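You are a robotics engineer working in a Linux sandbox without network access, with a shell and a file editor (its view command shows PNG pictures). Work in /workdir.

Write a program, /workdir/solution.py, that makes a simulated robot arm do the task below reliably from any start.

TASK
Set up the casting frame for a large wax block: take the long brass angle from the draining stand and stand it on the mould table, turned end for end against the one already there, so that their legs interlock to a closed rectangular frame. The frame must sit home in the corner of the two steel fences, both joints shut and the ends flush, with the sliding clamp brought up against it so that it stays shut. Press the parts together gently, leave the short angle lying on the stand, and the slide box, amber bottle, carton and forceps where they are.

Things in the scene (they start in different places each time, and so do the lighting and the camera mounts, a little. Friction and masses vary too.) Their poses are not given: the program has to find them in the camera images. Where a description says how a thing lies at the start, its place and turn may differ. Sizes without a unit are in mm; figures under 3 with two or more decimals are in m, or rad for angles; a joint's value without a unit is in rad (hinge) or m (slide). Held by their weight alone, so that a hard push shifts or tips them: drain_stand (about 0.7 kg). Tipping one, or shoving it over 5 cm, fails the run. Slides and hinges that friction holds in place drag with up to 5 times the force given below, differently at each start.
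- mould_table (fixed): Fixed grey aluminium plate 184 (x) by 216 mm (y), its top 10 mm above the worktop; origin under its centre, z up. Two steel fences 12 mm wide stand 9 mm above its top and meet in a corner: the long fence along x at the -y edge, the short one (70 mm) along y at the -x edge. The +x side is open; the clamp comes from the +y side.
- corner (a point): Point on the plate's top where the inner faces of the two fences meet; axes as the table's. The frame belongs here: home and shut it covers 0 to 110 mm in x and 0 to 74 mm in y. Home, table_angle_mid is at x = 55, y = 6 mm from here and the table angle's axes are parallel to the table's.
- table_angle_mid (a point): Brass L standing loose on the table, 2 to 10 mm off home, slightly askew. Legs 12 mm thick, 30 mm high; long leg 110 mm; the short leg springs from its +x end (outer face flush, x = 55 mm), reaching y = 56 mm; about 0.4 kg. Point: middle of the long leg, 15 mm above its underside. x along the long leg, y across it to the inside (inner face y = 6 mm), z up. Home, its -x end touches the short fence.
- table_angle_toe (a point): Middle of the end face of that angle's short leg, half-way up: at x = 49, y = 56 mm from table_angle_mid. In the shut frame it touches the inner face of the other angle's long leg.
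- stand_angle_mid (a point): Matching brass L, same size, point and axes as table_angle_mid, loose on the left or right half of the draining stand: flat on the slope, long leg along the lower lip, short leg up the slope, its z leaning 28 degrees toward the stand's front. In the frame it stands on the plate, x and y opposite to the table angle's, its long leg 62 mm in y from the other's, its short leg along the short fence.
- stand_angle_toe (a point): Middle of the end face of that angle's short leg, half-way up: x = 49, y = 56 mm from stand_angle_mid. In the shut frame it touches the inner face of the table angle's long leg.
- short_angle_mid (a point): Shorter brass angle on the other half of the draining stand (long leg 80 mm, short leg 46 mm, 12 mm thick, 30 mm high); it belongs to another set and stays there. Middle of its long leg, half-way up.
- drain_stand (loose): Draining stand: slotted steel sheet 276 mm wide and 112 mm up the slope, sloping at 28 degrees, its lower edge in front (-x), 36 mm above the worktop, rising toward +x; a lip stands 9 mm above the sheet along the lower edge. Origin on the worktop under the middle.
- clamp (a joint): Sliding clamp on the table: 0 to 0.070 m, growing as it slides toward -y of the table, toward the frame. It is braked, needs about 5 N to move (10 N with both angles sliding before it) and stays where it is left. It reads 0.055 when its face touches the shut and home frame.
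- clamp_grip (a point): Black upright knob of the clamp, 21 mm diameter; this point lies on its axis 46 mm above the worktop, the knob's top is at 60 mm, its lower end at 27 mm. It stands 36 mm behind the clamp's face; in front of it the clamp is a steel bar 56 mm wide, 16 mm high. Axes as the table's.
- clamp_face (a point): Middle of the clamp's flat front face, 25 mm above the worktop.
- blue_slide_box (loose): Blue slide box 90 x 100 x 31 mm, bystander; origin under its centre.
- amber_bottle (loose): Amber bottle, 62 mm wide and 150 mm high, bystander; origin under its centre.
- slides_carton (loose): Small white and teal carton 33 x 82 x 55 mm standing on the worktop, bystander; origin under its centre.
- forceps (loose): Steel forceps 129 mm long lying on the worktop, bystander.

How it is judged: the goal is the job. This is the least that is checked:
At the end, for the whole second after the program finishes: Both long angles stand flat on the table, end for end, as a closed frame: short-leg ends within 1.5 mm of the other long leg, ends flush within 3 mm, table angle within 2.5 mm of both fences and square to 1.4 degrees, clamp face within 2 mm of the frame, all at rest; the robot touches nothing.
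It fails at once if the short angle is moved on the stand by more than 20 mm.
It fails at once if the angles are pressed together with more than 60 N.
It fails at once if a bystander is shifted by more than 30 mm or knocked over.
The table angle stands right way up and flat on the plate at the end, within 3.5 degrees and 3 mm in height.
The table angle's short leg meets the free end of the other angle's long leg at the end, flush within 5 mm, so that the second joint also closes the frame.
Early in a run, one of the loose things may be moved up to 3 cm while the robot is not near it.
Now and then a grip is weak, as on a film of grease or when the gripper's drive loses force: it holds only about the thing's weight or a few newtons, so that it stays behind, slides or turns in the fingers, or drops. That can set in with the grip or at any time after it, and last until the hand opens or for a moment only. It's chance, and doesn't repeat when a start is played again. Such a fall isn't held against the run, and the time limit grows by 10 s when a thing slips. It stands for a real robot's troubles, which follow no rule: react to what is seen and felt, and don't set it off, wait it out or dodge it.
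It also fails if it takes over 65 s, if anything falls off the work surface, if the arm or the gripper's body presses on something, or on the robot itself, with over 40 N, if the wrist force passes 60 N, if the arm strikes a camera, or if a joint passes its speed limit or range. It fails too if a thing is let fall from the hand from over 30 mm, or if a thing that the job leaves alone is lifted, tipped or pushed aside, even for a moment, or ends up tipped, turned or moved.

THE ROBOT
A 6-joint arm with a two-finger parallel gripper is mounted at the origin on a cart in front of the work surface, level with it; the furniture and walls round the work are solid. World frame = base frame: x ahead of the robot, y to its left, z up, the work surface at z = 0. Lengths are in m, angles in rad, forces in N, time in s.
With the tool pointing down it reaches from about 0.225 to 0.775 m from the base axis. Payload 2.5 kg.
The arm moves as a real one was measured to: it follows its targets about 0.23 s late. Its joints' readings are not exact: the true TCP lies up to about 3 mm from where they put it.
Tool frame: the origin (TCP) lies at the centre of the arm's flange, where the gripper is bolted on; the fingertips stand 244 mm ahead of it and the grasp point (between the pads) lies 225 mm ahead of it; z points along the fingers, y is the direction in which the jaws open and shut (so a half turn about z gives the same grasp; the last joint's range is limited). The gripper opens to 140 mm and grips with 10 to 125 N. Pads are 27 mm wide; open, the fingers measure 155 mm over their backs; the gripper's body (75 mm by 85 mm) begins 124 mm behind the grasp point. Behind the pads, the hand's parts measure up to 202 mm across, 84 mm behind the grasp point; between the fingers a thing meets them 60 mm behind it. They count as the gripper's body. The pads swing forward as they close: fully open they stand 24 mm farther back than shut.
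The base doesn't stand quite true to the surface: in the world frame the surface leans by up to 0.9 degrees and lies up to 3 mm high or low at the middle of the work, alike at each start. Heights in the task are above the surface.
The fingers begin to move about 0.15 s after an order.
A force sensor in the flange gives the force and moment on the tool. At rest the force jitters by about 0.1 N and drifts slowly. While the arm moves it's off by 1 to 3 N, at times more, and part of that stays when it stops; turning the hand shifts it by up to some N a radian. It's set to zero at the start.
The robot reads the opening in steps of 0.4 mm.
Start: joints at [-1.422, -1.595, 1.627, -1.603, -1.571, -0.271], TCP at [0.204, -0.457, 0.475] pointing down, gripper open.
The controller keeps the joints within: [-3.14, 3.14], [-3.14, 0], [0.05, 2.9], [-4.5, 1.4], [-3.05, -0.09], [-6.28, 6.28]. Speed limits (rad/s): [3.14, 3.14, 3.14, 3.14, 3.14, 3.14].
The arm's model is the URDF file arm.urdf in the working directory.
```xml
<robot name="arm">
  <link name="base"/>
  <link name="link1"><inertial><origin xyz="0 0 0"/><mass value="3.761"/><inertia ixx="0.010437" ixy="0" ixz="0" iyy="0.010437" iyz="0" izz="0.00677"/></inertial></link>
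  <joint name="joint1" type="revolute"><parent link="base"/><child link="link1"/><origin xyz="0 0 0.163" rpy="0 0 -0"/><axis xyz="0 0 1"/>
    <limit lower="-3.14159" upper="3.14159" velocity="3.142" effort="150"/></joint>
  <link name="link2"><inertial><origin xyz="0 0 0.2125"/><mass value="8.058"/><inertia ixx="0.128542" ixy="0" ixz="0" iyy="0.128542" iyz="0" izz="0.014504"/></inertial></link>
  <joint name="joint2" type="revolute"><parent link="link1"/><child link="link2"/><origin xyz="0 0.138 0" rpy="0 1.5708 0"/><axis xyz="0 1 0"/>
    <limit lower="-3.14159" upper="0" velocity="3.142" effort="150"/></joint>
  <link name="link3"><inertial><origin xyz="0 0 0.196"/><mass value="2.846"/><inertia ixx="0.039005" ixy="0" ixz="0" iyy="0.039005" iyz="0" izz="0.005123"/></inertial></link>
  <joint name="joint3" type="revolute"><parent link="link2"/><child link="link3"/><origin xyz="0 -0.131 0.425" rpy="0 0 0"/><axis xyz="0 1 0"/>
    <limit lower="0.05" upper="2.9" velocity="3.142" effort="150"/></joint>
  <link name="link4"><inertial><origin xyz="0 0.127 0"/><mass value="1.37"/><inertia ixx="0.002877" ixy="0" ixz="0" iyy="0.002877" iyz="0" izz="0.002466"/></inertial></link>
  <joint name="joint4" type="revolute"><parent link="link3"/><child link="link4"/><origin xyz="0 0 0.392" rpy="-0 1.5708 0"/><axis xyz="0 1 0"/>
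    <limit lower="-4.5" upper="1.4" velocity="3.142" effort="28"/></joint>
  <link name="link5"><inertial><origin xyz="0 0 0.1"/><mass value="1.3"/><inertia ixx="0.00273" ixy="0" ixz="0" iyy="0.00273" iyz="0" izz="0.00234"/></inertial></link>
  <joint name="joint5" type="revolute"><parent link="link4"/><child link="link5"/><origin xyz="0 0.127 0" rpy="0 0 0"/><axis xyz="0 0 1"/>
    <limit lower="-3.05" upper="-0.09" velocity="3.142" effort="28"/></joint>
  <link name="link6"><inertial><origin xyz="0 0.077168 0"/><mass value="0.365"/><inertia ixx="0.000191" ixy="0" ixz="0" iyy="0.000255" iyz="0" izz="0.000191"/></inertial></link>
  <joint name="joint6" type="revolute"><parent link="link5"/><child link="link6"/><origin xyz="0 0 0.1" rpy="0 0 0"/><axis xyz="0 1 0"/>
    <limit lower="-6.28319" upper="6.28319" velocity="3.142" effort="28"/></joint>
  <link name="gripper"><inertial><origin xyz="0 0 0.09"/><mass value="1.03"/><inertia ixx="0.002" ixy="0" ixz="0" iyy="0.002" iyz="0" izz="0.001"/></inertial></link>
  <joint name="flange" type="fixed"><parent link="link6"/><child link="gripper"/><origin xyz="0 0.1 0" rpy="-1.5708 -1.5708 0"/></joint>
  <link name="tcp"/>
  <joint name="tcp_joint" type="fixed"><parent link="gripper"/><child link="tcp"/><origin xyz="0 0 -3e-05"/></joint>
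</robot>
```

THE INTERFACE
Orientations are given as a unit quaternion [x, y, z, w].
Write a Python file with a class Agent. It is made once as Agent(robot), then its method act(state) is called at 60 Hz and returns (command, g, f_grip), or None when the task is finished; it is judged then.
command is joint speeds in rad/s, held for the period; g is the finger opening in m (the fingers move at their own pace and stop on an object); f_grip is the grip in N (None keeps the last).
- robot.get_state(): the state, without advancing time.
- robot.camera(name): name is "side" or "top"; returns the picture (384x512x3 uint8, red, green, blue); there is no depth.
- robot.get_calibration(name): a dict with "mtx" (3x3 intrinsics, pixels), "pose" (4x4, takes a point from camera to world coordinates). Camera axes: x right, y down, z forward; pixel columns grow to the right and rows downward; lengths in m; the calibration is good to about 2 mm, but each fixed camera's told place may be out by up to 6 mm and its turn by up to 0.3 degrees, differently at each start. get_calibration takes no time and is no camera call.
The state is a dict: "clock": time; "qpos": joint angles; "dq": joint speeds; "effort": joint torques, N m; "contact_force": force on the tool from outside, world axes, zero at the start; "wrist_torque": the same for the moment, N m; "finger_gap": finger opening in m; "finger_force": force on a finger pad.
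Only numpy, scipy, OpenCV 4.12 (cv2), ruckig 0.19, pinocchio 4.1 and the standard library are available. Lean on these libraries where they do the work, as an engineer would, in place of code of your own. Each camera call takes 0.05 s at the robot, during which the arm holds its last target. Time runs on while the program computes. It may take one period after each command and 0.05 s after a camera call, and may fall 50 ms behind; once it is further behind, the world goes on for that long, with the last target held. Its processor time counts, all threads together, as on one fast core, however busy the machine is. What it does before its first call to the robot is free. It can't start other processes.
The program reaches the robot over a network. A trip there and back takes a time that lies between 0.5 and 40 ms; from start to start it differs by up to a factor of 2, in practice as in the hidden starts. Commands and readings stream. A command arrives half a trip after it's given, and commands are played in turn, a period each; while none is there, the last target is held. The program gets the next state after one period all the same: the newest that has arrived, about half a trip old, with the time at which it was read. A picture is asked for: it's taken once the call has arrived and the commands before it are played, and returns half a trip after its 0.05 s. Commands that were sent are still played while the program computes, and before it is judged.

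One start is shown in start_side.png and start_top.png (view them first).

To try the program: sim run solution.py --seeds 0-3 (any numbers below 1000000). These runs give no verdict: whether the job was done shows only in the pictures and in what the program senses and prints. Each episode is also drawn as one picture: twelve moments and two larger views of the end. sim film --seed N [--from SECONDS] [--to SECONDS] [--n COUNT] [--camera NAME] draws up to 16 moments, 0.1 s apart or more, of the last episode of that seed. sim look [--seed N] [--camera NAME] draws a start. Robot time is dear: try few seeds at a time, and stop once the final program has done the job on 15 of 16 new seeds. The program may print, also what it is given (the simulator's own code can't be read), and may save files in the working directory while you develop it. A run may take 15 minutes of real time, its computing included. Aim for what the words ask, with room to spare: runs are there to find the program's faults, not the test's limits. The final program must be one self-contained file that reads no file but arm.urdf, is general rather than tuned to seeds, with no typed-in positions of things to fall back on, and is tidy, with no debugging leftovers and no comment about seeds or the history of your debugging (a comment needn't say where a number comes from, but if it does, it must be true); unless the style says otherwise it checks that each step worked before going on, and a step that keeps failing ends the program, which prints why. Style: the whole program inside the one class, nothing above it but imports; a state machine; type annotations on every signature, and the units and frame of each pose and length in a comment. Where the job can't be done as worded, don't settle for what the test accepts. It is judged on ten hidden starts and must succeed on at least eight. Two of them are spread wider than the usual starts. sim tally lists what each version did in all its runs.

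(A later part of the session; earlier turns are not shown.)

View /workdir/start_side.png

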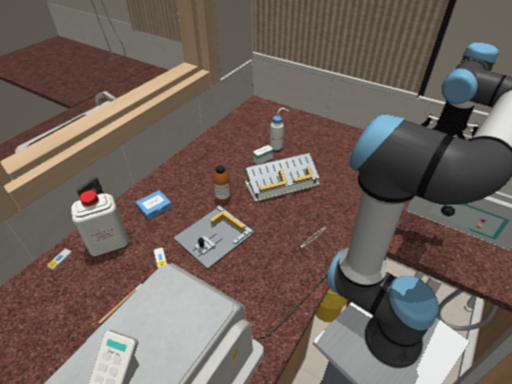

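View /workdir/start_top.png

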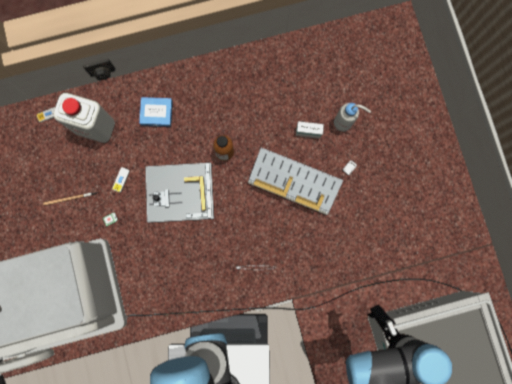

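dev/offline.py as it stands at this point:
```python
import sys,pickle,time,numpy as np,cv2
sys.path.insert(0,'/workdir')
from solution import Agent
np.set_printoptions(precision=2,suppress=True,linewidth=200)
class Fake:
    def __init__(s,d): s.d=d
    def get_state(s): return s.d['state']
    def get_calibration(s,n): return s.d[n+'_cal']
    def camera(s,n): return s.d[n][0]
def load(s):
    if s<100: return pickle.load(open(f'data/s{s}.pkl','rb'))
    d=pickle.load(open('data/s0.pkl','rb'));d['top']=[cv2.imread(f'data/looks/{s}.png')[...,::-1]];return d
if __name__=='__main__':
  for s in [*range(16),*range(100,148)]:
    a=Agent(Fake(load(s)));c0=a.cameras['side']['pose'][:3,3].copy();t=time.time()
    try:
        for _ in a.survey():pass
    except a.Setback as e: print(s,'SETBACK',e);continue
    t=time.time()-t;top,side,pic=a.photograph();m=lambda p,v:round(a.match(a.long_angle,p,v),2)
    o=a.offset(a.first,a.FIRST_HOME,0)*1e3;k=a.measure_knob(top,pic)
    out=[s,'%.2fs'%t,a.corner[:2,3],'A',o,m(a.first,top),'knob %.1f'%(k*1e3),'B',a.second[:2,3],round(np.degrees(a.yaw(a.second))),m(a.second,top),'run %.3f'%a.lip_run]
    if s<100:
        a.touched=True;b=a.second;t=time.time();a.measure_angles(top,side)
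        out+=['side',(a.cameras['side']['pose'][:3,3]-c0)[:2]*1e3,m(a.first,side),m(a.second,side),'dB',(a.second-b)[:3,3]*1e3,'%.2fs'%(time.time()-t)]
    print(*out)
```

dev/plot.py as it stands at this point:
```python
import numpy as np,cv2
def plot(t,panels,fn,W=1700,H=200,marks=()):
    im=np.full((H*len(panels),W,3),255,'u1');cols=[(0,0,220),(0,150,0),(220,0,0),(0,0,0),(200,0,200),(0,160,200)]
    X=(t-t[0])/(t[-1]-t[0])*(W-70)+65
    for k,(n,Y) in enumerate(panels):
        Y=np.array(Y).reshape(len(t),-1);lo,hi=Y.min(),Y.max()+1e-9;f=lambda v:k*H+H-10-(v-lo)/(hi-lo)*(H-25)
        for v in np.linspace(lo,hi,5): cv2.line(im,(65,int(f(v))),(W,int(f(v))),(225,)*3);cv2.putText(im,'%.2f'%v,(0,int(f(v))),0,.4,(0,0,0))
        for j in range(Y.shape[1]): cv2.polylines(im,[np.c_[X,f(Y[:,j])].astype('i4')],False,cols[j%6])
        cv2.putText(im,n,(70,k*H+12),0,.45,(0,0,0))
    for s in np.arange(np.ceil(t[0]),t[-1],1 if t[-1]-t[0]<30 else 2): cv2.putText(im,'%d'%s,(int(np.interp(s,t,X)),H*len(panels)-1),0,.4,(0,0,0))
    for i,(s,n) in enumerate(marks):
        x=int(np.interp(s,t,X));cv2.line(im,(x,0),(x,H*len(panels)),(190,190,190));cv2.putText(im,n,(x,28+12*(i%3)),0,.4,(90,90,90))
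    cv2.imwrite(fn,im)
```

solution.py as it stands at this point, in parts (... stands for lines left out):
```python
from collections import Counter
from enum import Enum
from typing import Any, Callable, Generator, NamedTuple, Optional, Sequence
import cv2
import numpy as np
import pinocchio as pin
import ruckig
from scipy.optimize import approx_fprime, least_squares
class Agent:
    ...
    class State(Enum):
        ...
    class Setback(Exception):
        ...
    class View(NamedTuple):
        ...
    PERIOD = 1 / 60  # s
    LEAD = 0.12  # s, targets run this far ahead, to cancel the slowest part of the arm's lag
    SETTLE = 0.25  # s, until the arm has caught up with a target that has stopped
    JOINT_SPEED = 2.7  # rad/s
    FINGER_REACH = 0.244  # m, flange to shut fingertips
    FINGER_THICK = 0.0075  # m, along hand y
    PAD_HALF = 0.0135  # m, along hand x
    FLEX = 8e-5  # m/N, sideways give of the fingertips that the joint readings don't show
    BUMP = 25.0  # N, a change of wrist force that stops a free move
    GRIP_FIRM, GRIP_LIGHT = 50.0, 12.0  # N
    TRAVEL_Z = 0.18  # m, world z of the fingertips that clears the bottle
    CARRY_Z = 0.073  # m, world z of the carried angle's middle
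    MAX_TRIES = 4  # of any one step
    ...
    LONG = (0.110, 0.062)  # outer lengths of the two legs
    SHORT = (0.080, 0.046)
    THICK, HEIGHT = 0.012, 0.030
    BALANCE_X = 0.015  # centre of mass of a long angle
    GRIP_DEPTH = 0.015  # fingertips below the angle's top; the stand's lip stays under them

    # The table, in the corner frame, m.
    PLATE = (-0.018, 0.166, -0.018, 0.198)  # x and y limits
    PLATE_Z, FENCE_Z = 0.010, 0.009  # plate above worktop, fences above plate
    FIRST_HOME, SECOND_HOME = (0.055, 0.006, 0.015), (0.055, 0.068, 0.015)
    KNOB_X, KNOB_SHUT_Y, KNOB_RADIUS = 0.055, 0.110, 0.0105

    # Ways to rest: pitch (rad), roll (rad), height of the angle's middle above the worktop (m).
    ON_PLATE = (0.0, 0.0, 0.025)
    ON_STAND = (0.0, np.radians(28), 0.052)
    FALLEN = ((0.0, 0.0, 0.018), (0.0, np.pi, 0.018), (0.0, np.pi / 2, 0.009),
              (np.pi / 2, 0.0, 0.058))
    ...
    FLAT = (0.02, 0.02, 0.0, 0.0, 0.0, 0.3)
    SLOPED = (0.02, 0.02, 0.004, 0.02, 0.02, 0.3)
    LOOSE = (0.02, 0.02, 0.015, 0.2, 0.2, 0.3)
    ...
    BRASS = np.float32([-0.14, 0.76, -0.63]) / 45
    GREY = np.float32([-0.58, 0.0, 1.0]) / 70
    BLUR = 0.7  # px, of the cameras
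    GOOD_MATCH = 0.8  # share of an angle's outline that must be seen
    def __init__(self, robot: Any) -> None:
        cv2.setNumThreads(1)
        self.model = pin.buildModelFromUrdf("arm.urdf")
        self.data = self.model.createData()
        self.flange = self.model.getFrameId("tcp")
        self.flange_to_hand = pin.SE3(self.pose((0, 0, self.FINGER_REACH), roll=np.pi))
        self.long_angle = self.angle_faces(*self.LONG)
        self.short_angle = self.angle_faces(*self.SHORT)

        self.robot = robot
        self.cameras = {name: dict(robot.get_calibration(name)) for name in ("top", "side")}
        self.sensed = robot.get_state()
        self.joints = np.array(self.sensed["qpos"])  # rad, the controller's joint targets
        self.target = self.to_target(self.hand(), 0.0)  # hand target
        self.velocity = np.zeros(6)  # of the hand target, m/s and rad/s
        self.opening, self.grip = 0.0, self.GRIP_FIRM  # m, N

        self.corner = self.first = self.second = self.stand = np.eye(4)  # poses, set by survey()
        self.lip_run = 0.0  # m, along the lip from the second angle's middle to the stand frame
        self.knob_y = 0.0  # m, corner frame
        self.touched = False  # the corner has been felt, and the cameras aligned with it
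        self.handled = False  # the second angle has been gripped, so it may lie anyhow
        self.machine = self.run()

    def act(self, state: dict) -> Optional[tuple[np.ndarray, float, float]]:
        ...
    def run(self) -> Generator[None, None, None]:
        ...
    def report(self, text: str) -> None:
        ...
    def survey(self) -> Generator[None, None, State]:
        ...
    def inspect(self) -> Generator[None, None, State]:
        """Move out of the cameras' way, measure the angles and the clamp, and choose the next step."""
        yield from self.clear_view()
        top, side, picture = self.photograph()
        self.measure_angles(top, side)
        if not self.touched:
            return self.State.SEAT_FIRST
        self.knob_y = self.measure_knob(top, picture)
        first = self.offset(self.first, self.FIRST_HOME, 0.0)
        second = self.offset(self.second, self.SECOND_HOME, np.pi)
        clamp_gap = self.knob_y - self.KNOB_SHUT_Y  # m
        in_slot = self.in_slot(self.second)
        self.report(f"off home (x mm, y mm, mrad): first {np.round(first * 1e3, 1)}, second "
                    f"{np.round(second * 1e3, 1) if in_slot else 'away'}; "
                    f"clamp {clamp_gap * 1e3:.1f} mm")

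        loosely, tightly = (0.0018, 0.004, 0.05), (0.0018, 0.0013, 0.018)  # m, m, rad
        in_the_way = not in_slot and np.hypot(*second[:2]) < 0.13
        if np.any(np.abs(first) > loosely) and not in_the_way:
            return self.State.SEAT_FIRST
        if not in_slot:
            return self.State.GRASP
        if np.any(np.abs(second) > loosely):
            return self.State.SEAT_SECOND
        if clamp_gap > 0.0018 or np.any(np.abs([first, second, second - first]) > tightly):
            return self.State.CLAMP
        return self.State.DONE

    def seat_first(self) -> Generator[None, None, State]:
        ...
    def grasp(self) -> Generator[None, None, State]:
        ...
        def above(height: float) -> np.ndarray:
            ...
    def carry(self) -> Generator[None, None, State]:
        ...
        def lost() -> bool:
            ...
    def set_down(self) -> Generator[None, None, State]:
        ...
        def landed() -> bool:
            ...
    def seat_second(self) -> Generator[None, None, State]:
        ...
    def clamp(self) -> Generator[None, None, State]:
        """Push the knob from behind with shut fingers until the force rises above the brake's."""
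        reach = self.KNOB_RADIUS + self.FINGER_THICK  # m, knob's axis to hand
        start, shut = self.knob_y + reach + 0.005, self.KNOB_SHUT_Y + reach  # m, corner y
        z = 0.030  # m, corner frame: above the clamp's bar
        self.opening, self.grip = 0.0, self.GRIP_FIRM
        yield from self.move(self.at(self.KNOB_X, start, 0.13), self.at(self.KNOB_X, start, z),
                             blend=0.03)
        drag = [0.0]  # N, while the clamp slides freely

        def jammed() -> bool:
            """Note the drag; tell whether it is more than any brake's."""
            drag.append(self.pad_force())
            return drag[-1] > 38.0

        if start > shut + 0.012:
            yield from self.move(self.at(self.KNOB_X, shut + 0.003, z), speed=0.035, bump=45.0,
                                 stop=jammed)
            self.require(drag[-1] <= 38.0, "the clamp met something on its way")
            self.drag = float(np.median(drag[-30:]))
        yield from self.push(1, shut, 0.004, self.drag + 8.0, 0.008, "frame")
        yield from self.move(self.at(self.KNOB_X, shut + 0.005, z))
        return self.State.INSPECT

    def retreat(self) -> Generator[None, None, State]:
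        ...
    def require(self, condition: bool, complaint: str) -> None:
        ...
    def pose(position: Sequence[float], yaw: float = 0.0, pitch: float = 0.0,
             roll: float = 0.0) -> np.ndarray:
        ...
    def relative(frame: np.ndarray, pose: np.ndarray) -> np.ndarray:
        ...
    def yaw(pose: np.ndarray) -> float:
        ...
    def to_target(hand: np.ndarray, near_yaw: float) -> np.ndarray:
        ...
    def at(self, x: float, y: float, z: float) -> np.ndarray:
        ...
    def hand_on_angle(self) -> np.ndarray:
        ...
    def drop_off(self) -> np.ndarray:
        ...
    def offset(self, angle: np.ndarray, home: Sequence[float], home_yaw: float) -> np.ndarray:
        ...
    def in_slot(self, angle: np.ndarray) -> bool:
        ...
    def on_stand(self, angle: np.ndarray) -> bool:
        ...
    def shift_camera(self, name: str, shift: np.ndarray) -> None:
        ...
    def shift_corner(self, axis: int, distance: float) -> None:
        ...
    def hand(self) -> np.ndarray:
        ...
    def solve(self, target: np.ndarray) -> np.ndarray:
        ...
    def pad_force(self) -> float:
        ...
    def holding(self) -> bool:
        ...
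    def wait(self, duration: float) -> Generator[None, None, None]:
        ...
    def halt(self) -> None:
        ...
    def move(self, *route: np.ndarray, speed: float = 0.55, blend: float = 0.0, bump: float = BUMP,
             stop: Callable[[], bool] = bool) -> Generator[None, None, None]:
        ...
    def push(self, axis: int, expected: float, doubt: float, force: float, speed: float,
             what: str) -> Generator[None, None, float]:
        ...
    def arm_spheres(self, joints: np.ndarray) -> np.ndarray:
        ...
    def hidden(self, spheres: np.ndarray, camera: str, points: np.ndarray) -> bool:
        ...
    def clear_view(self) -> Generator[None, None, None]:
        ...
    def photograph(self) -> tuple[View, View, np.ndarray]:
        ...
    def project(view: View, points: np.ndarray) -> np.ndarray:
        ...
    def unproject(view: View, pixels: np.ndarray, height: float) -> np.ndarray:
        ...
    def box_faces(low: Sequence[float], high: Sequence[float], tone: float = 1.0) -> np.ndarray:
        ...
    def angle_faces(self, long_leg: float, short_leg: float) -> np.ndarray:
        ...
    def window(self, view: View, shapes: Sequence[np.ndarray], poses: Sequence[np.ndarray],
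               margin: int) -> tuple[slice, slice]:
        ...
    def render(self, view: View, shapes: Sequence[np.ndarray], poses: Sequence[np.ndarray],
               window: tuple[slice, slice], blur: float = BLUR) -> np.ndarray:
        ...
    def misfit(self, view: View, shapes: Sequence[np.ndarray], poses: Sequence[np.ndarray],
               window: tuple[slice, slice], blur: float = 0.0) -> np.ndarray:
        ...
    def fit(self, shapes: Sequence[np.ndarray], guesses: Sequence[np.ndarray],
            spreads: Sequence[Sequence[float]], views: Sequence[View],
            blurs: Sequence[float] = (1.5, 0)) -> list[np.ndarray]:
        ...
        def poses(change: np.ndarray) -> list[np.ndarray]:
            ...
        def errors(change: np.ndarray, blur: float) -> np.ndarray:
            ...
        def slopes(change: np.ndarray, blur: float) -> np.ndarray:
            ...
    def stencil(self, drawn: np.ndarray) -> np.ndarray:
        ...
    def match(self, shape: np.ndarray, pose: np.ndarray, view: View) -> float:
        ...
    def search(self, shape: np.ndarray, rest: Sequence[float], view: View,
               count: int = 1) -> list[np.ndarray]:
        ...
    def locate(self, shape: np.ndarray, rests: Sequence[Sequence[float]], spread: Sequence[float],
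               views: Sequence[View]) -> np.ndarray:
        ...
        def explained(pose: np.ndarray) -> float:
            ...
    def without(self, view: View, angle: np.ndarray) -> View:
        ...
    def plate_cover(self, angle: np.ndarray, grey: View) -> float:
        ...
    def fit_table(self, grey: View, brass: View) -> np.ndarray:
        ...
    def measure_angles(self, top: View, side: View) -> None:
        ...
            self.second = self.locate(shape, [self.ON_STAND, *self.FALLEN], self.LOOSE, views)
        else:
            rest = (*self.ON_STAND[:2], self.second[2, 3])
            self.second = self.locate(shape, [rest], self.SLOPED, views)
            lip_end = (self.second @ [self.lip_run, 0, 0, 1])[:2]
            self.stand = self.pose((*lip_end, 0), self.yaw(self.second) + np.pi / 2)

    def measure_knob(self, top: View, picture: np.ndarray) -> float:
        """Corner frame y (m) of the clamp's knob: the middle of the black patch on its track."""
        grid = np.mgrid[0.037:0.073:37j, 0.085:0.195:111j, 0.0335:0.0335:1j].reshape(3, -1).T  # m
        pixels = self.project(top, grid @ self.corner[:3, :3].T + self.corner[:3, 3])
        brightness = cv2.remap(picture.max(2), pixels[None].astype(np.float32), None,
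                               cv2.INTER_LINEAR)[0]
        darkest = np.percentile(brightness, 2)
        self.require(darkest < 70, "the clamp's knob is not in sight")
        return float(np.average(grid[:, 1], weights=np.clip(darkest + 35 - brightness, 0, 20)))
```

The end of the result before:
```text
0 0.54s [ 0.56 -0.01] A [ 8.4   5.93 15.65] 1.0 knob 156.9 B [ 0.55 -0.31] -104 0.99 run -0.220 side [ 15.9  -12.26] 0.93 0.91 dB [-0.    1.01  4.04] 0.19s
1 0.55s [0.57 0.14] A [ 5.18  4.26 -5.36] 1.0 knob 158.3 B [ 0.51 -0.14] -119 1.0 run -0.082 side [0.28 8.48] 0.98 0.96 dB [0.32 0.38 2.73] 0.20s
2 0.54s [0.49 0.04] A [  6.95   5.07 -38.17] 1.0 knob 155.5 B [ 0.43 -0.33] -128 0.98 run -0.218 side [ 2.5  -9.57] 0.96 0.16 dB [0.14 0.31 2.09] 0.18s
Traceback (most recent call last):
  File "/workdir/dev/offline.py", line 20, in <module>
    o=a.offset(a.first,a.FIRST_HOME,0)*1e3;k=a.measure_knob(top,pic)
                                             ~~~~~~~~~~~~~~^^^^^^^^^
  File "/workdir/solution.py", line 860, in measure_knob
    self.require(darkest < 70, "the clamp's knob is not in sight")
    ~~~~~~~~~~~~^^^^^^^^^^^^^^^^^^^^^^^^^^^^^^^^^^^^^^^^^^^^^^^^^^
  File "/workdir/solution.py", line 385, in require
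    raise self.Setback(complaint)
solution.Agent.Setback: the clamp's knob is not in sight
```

```bash
cd /workdir; wc solution.py; export OMP_NUM_THREADS=1; python - <<'E'
import sys;sys.path.insert(0,'dev')
from offline import *
ims=[]
for s in [*range(16),*range(100,148)]:
    a=Agent(Fake(load(s)))
    try:
        for _ in a.survey():pass
    except a.Setback as e: print(s,e);continue
    top,side,pic=a.photograph()
    g=np.mgrid[0.03:0.08:51j,0.085:0.195:111j,.0335:.0335:1j].transpose(1,2,3,0)[:,:,0]
    px=a.project(top,g@a.corner[:3,:3].T+a.corner[:3,3]).astype('f4')
    im=cv2.remap(pic,px,None,cv2.INTER_LINEAR);print(s,round(np.percentile(im.max(2),2)),round(np.median(im.max(2))),end=' | ')
    ims.append(cv2.resize(im[...,::-1],None,fx=2,fy=2))
ims+=[ims[0]*0]*8
cv2.imwrite('pics/z.png',np.vstack([np.hstack(ims[i*8:i*8+8]) for i in range(8)]))
E
```

View /workdir/pics/z.png

```text
  861  5419 47532 solution.py
0 55 177 | 1 38 157 | 2 64 177 | 3 80 195 | 4 55 188 | 5 59 185 | 6 69 176 | 7 60 173 | 8 67 203 | 9 62 193 | 10 68 176 | 11 47 151 | 12 49 173 | 13 73 176 | 14 49 168 | 15 78 185 | 100 84 188 | 101 61 184 | 102 74 173 | 103 66 192 | 104 48 165 | 105 76 205 | 106 43 156 | 107 48 162 | 108 58 175 | 109 68 179 | 110 45 142 | 111 50 151 | 112 42 153 | 113 72 187 | 114 64 195 | 115 62 180 | 116 61 180 | 117 54 154 | 118 51 160 | 119 84 206 | 120 76 195 | 121 60 153 | 122 67 166 | 123 47 148 | 124 68 190 | 125 71 175 | 126 56 169 | 127 60 161 | 128 47 169 | 129 41 157 | 130 46 170 | 131 51 168 | 132 42 124 | 133 57 151 | 134 56 172 | 135 61 157 | 136 55 175 | 137 76 188 | 138 65 166 | 139 56 161 | 140 45 150 | 141 46 147 | 142 62 184 | 143 57 156 | 144 74 195 | 145 52 171 | 146 54 141 | 147 49 161 | 
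[ WARN:0@35.311] global loadsave.cpp:1063 imwrite_ Unsupported depth image for selected encoder is fallbacked to CV_8U.
```

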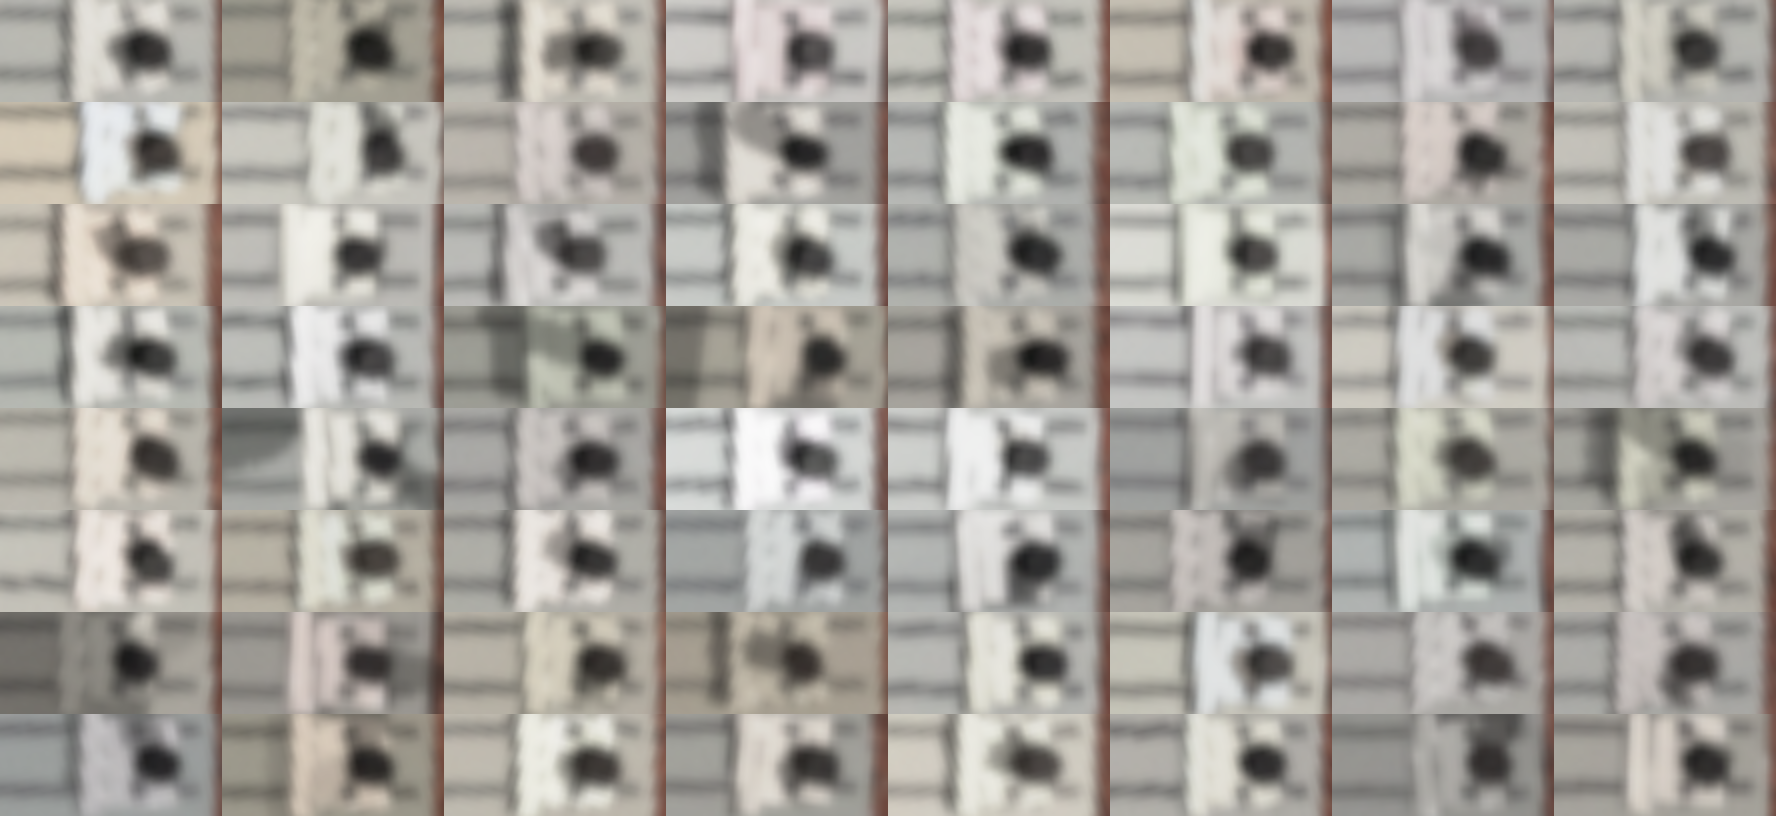

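```bash
cd /workdir; python - <<'E'
s=open('solution.py').read()
def rep(a,b):
    global s
    assert s.count(a)==1,a
    s=s.replace(a,b)
rep(s[s.index('    def measure_knob'):],'''    def measure_knob(self, top: View, picture: np.ndarray) -> float:
        """Corner frame y (m) of the clamp's knob: the darkest knob-sized patch on its track."""
        grid = np.mgrid[0.049:0.061:7j, 0.090:0.180:91j, 0.034:0.034:1j][..., 0].T  # m, corner frame
        pixels = self.project(top, grid @ self.corner[:3, :3].T + self.corner[:3, 3])
        track = cv2.remap(picture.max(2), pixels.astype(np.float32), None, cv2.INTER_LINEAR)
        return float(grid[cv2.blur(track, (1, 21)).mean(1).argmin(), 0, 1])
''')
rep("KNOB_X, KNOB_SHUT_Y, KNOB_RADIUS = 0.055, 0.110, 0.0105","KNOB_X, KNOB_OPEN_Y, KNOB_SHUT_Y, KNOB_RADIUS = 0.055, 0.165, 0.110, 0.0105")
rep("        self.knob_y = 0.0  # m, corner frame\n","        self.drag = 0.0  # N, of the clamp's brake\n")
rep("        self.machine =","        self.clamped = False  # the clamp has been felt to meet the frame\n        self.machine =")
rep("        self.knob_y = self.measure_knob(top, picture)\n","")
rep("self.knob_y - self.KNOB_SHUT_Y","self.measure_knob(top, picture) - self.KNOB_SHUT_Y")
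rep("        if clamp_gap > 0.0018 or np.any(np.abs([first, second, second - first]) > tightly):\n","        if (not self.clamped or clamp_gap > 0.005\n                or np.any(np.abs([first, second, second - first]) > tightly)):\n")
rep("self.knob_y + reach + 0.005","self.KNOB_OPEN_Y + reach + 0.004")
rep(s[s.index("        if start > shut + 0.012:"):s.index("        yield from self.move(self.at(self.KNOB_X, shut + 0.005, z))")],'''        yield from self.move(self.at(self.KNOB_X, shut + 0.003, z), speed=0.04, bump=45.0,
                             stop=jammed)
        self.require(drag[-1] <= 38.0, "the clamp met something on its way")
        self.drag = max(self.drag, float(np.median(drag[-30:])))
        yield from self.push(1, shut, 0.004, self.drag + 8.0, 0.008, "frame")
        self.clamped = True
''')
open('solution.py','w').write(s)
E
cat > dev/logged.py <<'E'
import sys,pickle,numpy as np,time
sys.path.insert(0,'/workdir')
import solution
class Agent(solution.Agent):
    def __init__(s,robot):
        super().__init__(robot);s.log=[];s.tag='';s.shots=[];s.key=int(abs(np.sum(s.cameras['top']['pose']))*1e6)%1000000;print('KEY',s.key)
    def report(s,t):
        super().report(t)
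        if not t.startswith('off'): s.tag=t[:24]
        if 'setback' in t: s.save()
    def save(s): pickle.dump((s.log,s.shots),open('/workdir/data/run_%d.pkl'%s.key,'wb'))
    def photograph(s):
        r=super().photograph()
        s.shots.append(dict(views=[tuple(v) for v in r[:2]],pic=r[2].astype('u1'),sensed=s.sensed,cameras={k:dict(v) for k,v in s.cameras.items()},**{k:getattr(s,k) for k in('corner','first','second','stand','touched','handled','lip_run')}))
        return r
    def push(s,axis,expected,doubt,force,speed,what):
        f=yield from super().push(axis,expected,doubt,force,speed,what)
        print('         push %s: %.1f mm (thr %.1f N)'%(what,(f-expected)*1e3,force));return f
    def act(s,st):
        r=super().act(st)
        s.log.append(dict(st,target=s.target.copy(),hand=s.relative(s.corner,s.hand())[:3,3],g=s.opening,tag=s.tag,v=r[0] if r else np.zeros(6)))
        if r is None: s.save()
        return r
E
cat > dev/run.sh <<'E'
#!/bin/bash
cd /workdir; sim run ${2:-dev/logged.py} --seeds $1 > data/last.log; cat data/last.log >> data/all.log
python - <<'P'
import re,os
t=open('/workdir/data/last.log').read();print(t)
for s,k in re.findall(r'seed (\d+):.*?KEY (\d+)',t,re.S):
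    if os.path.exists(f'/workdir/data/run_{k}.pkl'): os.replace(f'/workdir/data/run_{k}.pkl',f'/workdir/data/r{s}.pkl')
P
E
chmod +x dev/run.sh
cat > dev/trace.py <<'E'
import sys;sys.path.insert(0,'/workdir/dev')
from plot import *;import pickle
L,p=pickle.load(open(f'/workdir/data/r{sys.argv[1]}.pkl','rb'))
if len(sys.argv)>2: L=[l for l in L if float(sys.argv[2])<=l['clock']<=float(sys.argv[3])]
G=lambda k:np.array([l[k] for l in L])
t=G('clock');mk=[(t[i],L[i]['tag']) for i in range(1,len(L)) if L[i]['tag']!=L[i-1]['tag']]
plot(t,[('F',G('contact_force')),('T',G('wrist_torque')),('hand',np.clip(G('hand'),-.05,.2)*1e3),('gap',np.clip(np.c_[G('g'),G('finger_gap')]*1e3,0,40)),('ff',G('finger_force')),('dq',G('dq'))],'/workdir/pics/z.png',marks=mk)
E
time dev/run.sh 0; python dev/trace.py 0
```

View /workdir/pics/z.png

```text
seed 0: ran (28.54 s, 4.08 s of it while the program computed)
  peaks (forces smoothed over 0.04 s; joint_speed as a share of its limit): {'wrist_N': 11.89, 'joint_speed': 0.68}
  printed:
    KEY 4480
      0.0 s  find the table and the angles
      0.0 s  inspect the work
      2.1 s  seat the table angle
             push plate: -2.0 mm (thr 1.0 N)
             push long fence: 0.6 mm (thr 6.0 N)
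             push short fence: -1.8 mm (thr 6.0 N)
     10.3 s  inspect the work
     12.5 s  off home (x mm, y mm, mrad): first [ -0.2   1.3 -13.1], second away; clamp 47.0 mm
     12.5 s  grasp the second angle
     15.7 s  carry the second angle
     17.3 s  setback: the angle slipped out of the fingers
     17.3 s  back away
     17.7 s  inspect the work
     19.6 s  setback: an angle is not in sight
     19.6 s  back away
     21.0 s  inspect the work
     21.6 s  setback: an angle is not in sight
     21.6 s  back away
     23.0 s  inspect the work
     23.7 s  setback: an angle is not in sight
     23.7 s  back away
     25.1 s  inspect the work
     25.7 s  setback: an angle is not in sight
     25.7 s  back away
     27.2 s  giving up: cannot inspect the work: the result keeps failing the inspection
     27.2 s  failed
seed 0 drawn, picture: /workdir/pics/film_18_0.png
1 run


real	0m56.469s
user	0m0.054s
sys	0m0.021s
```

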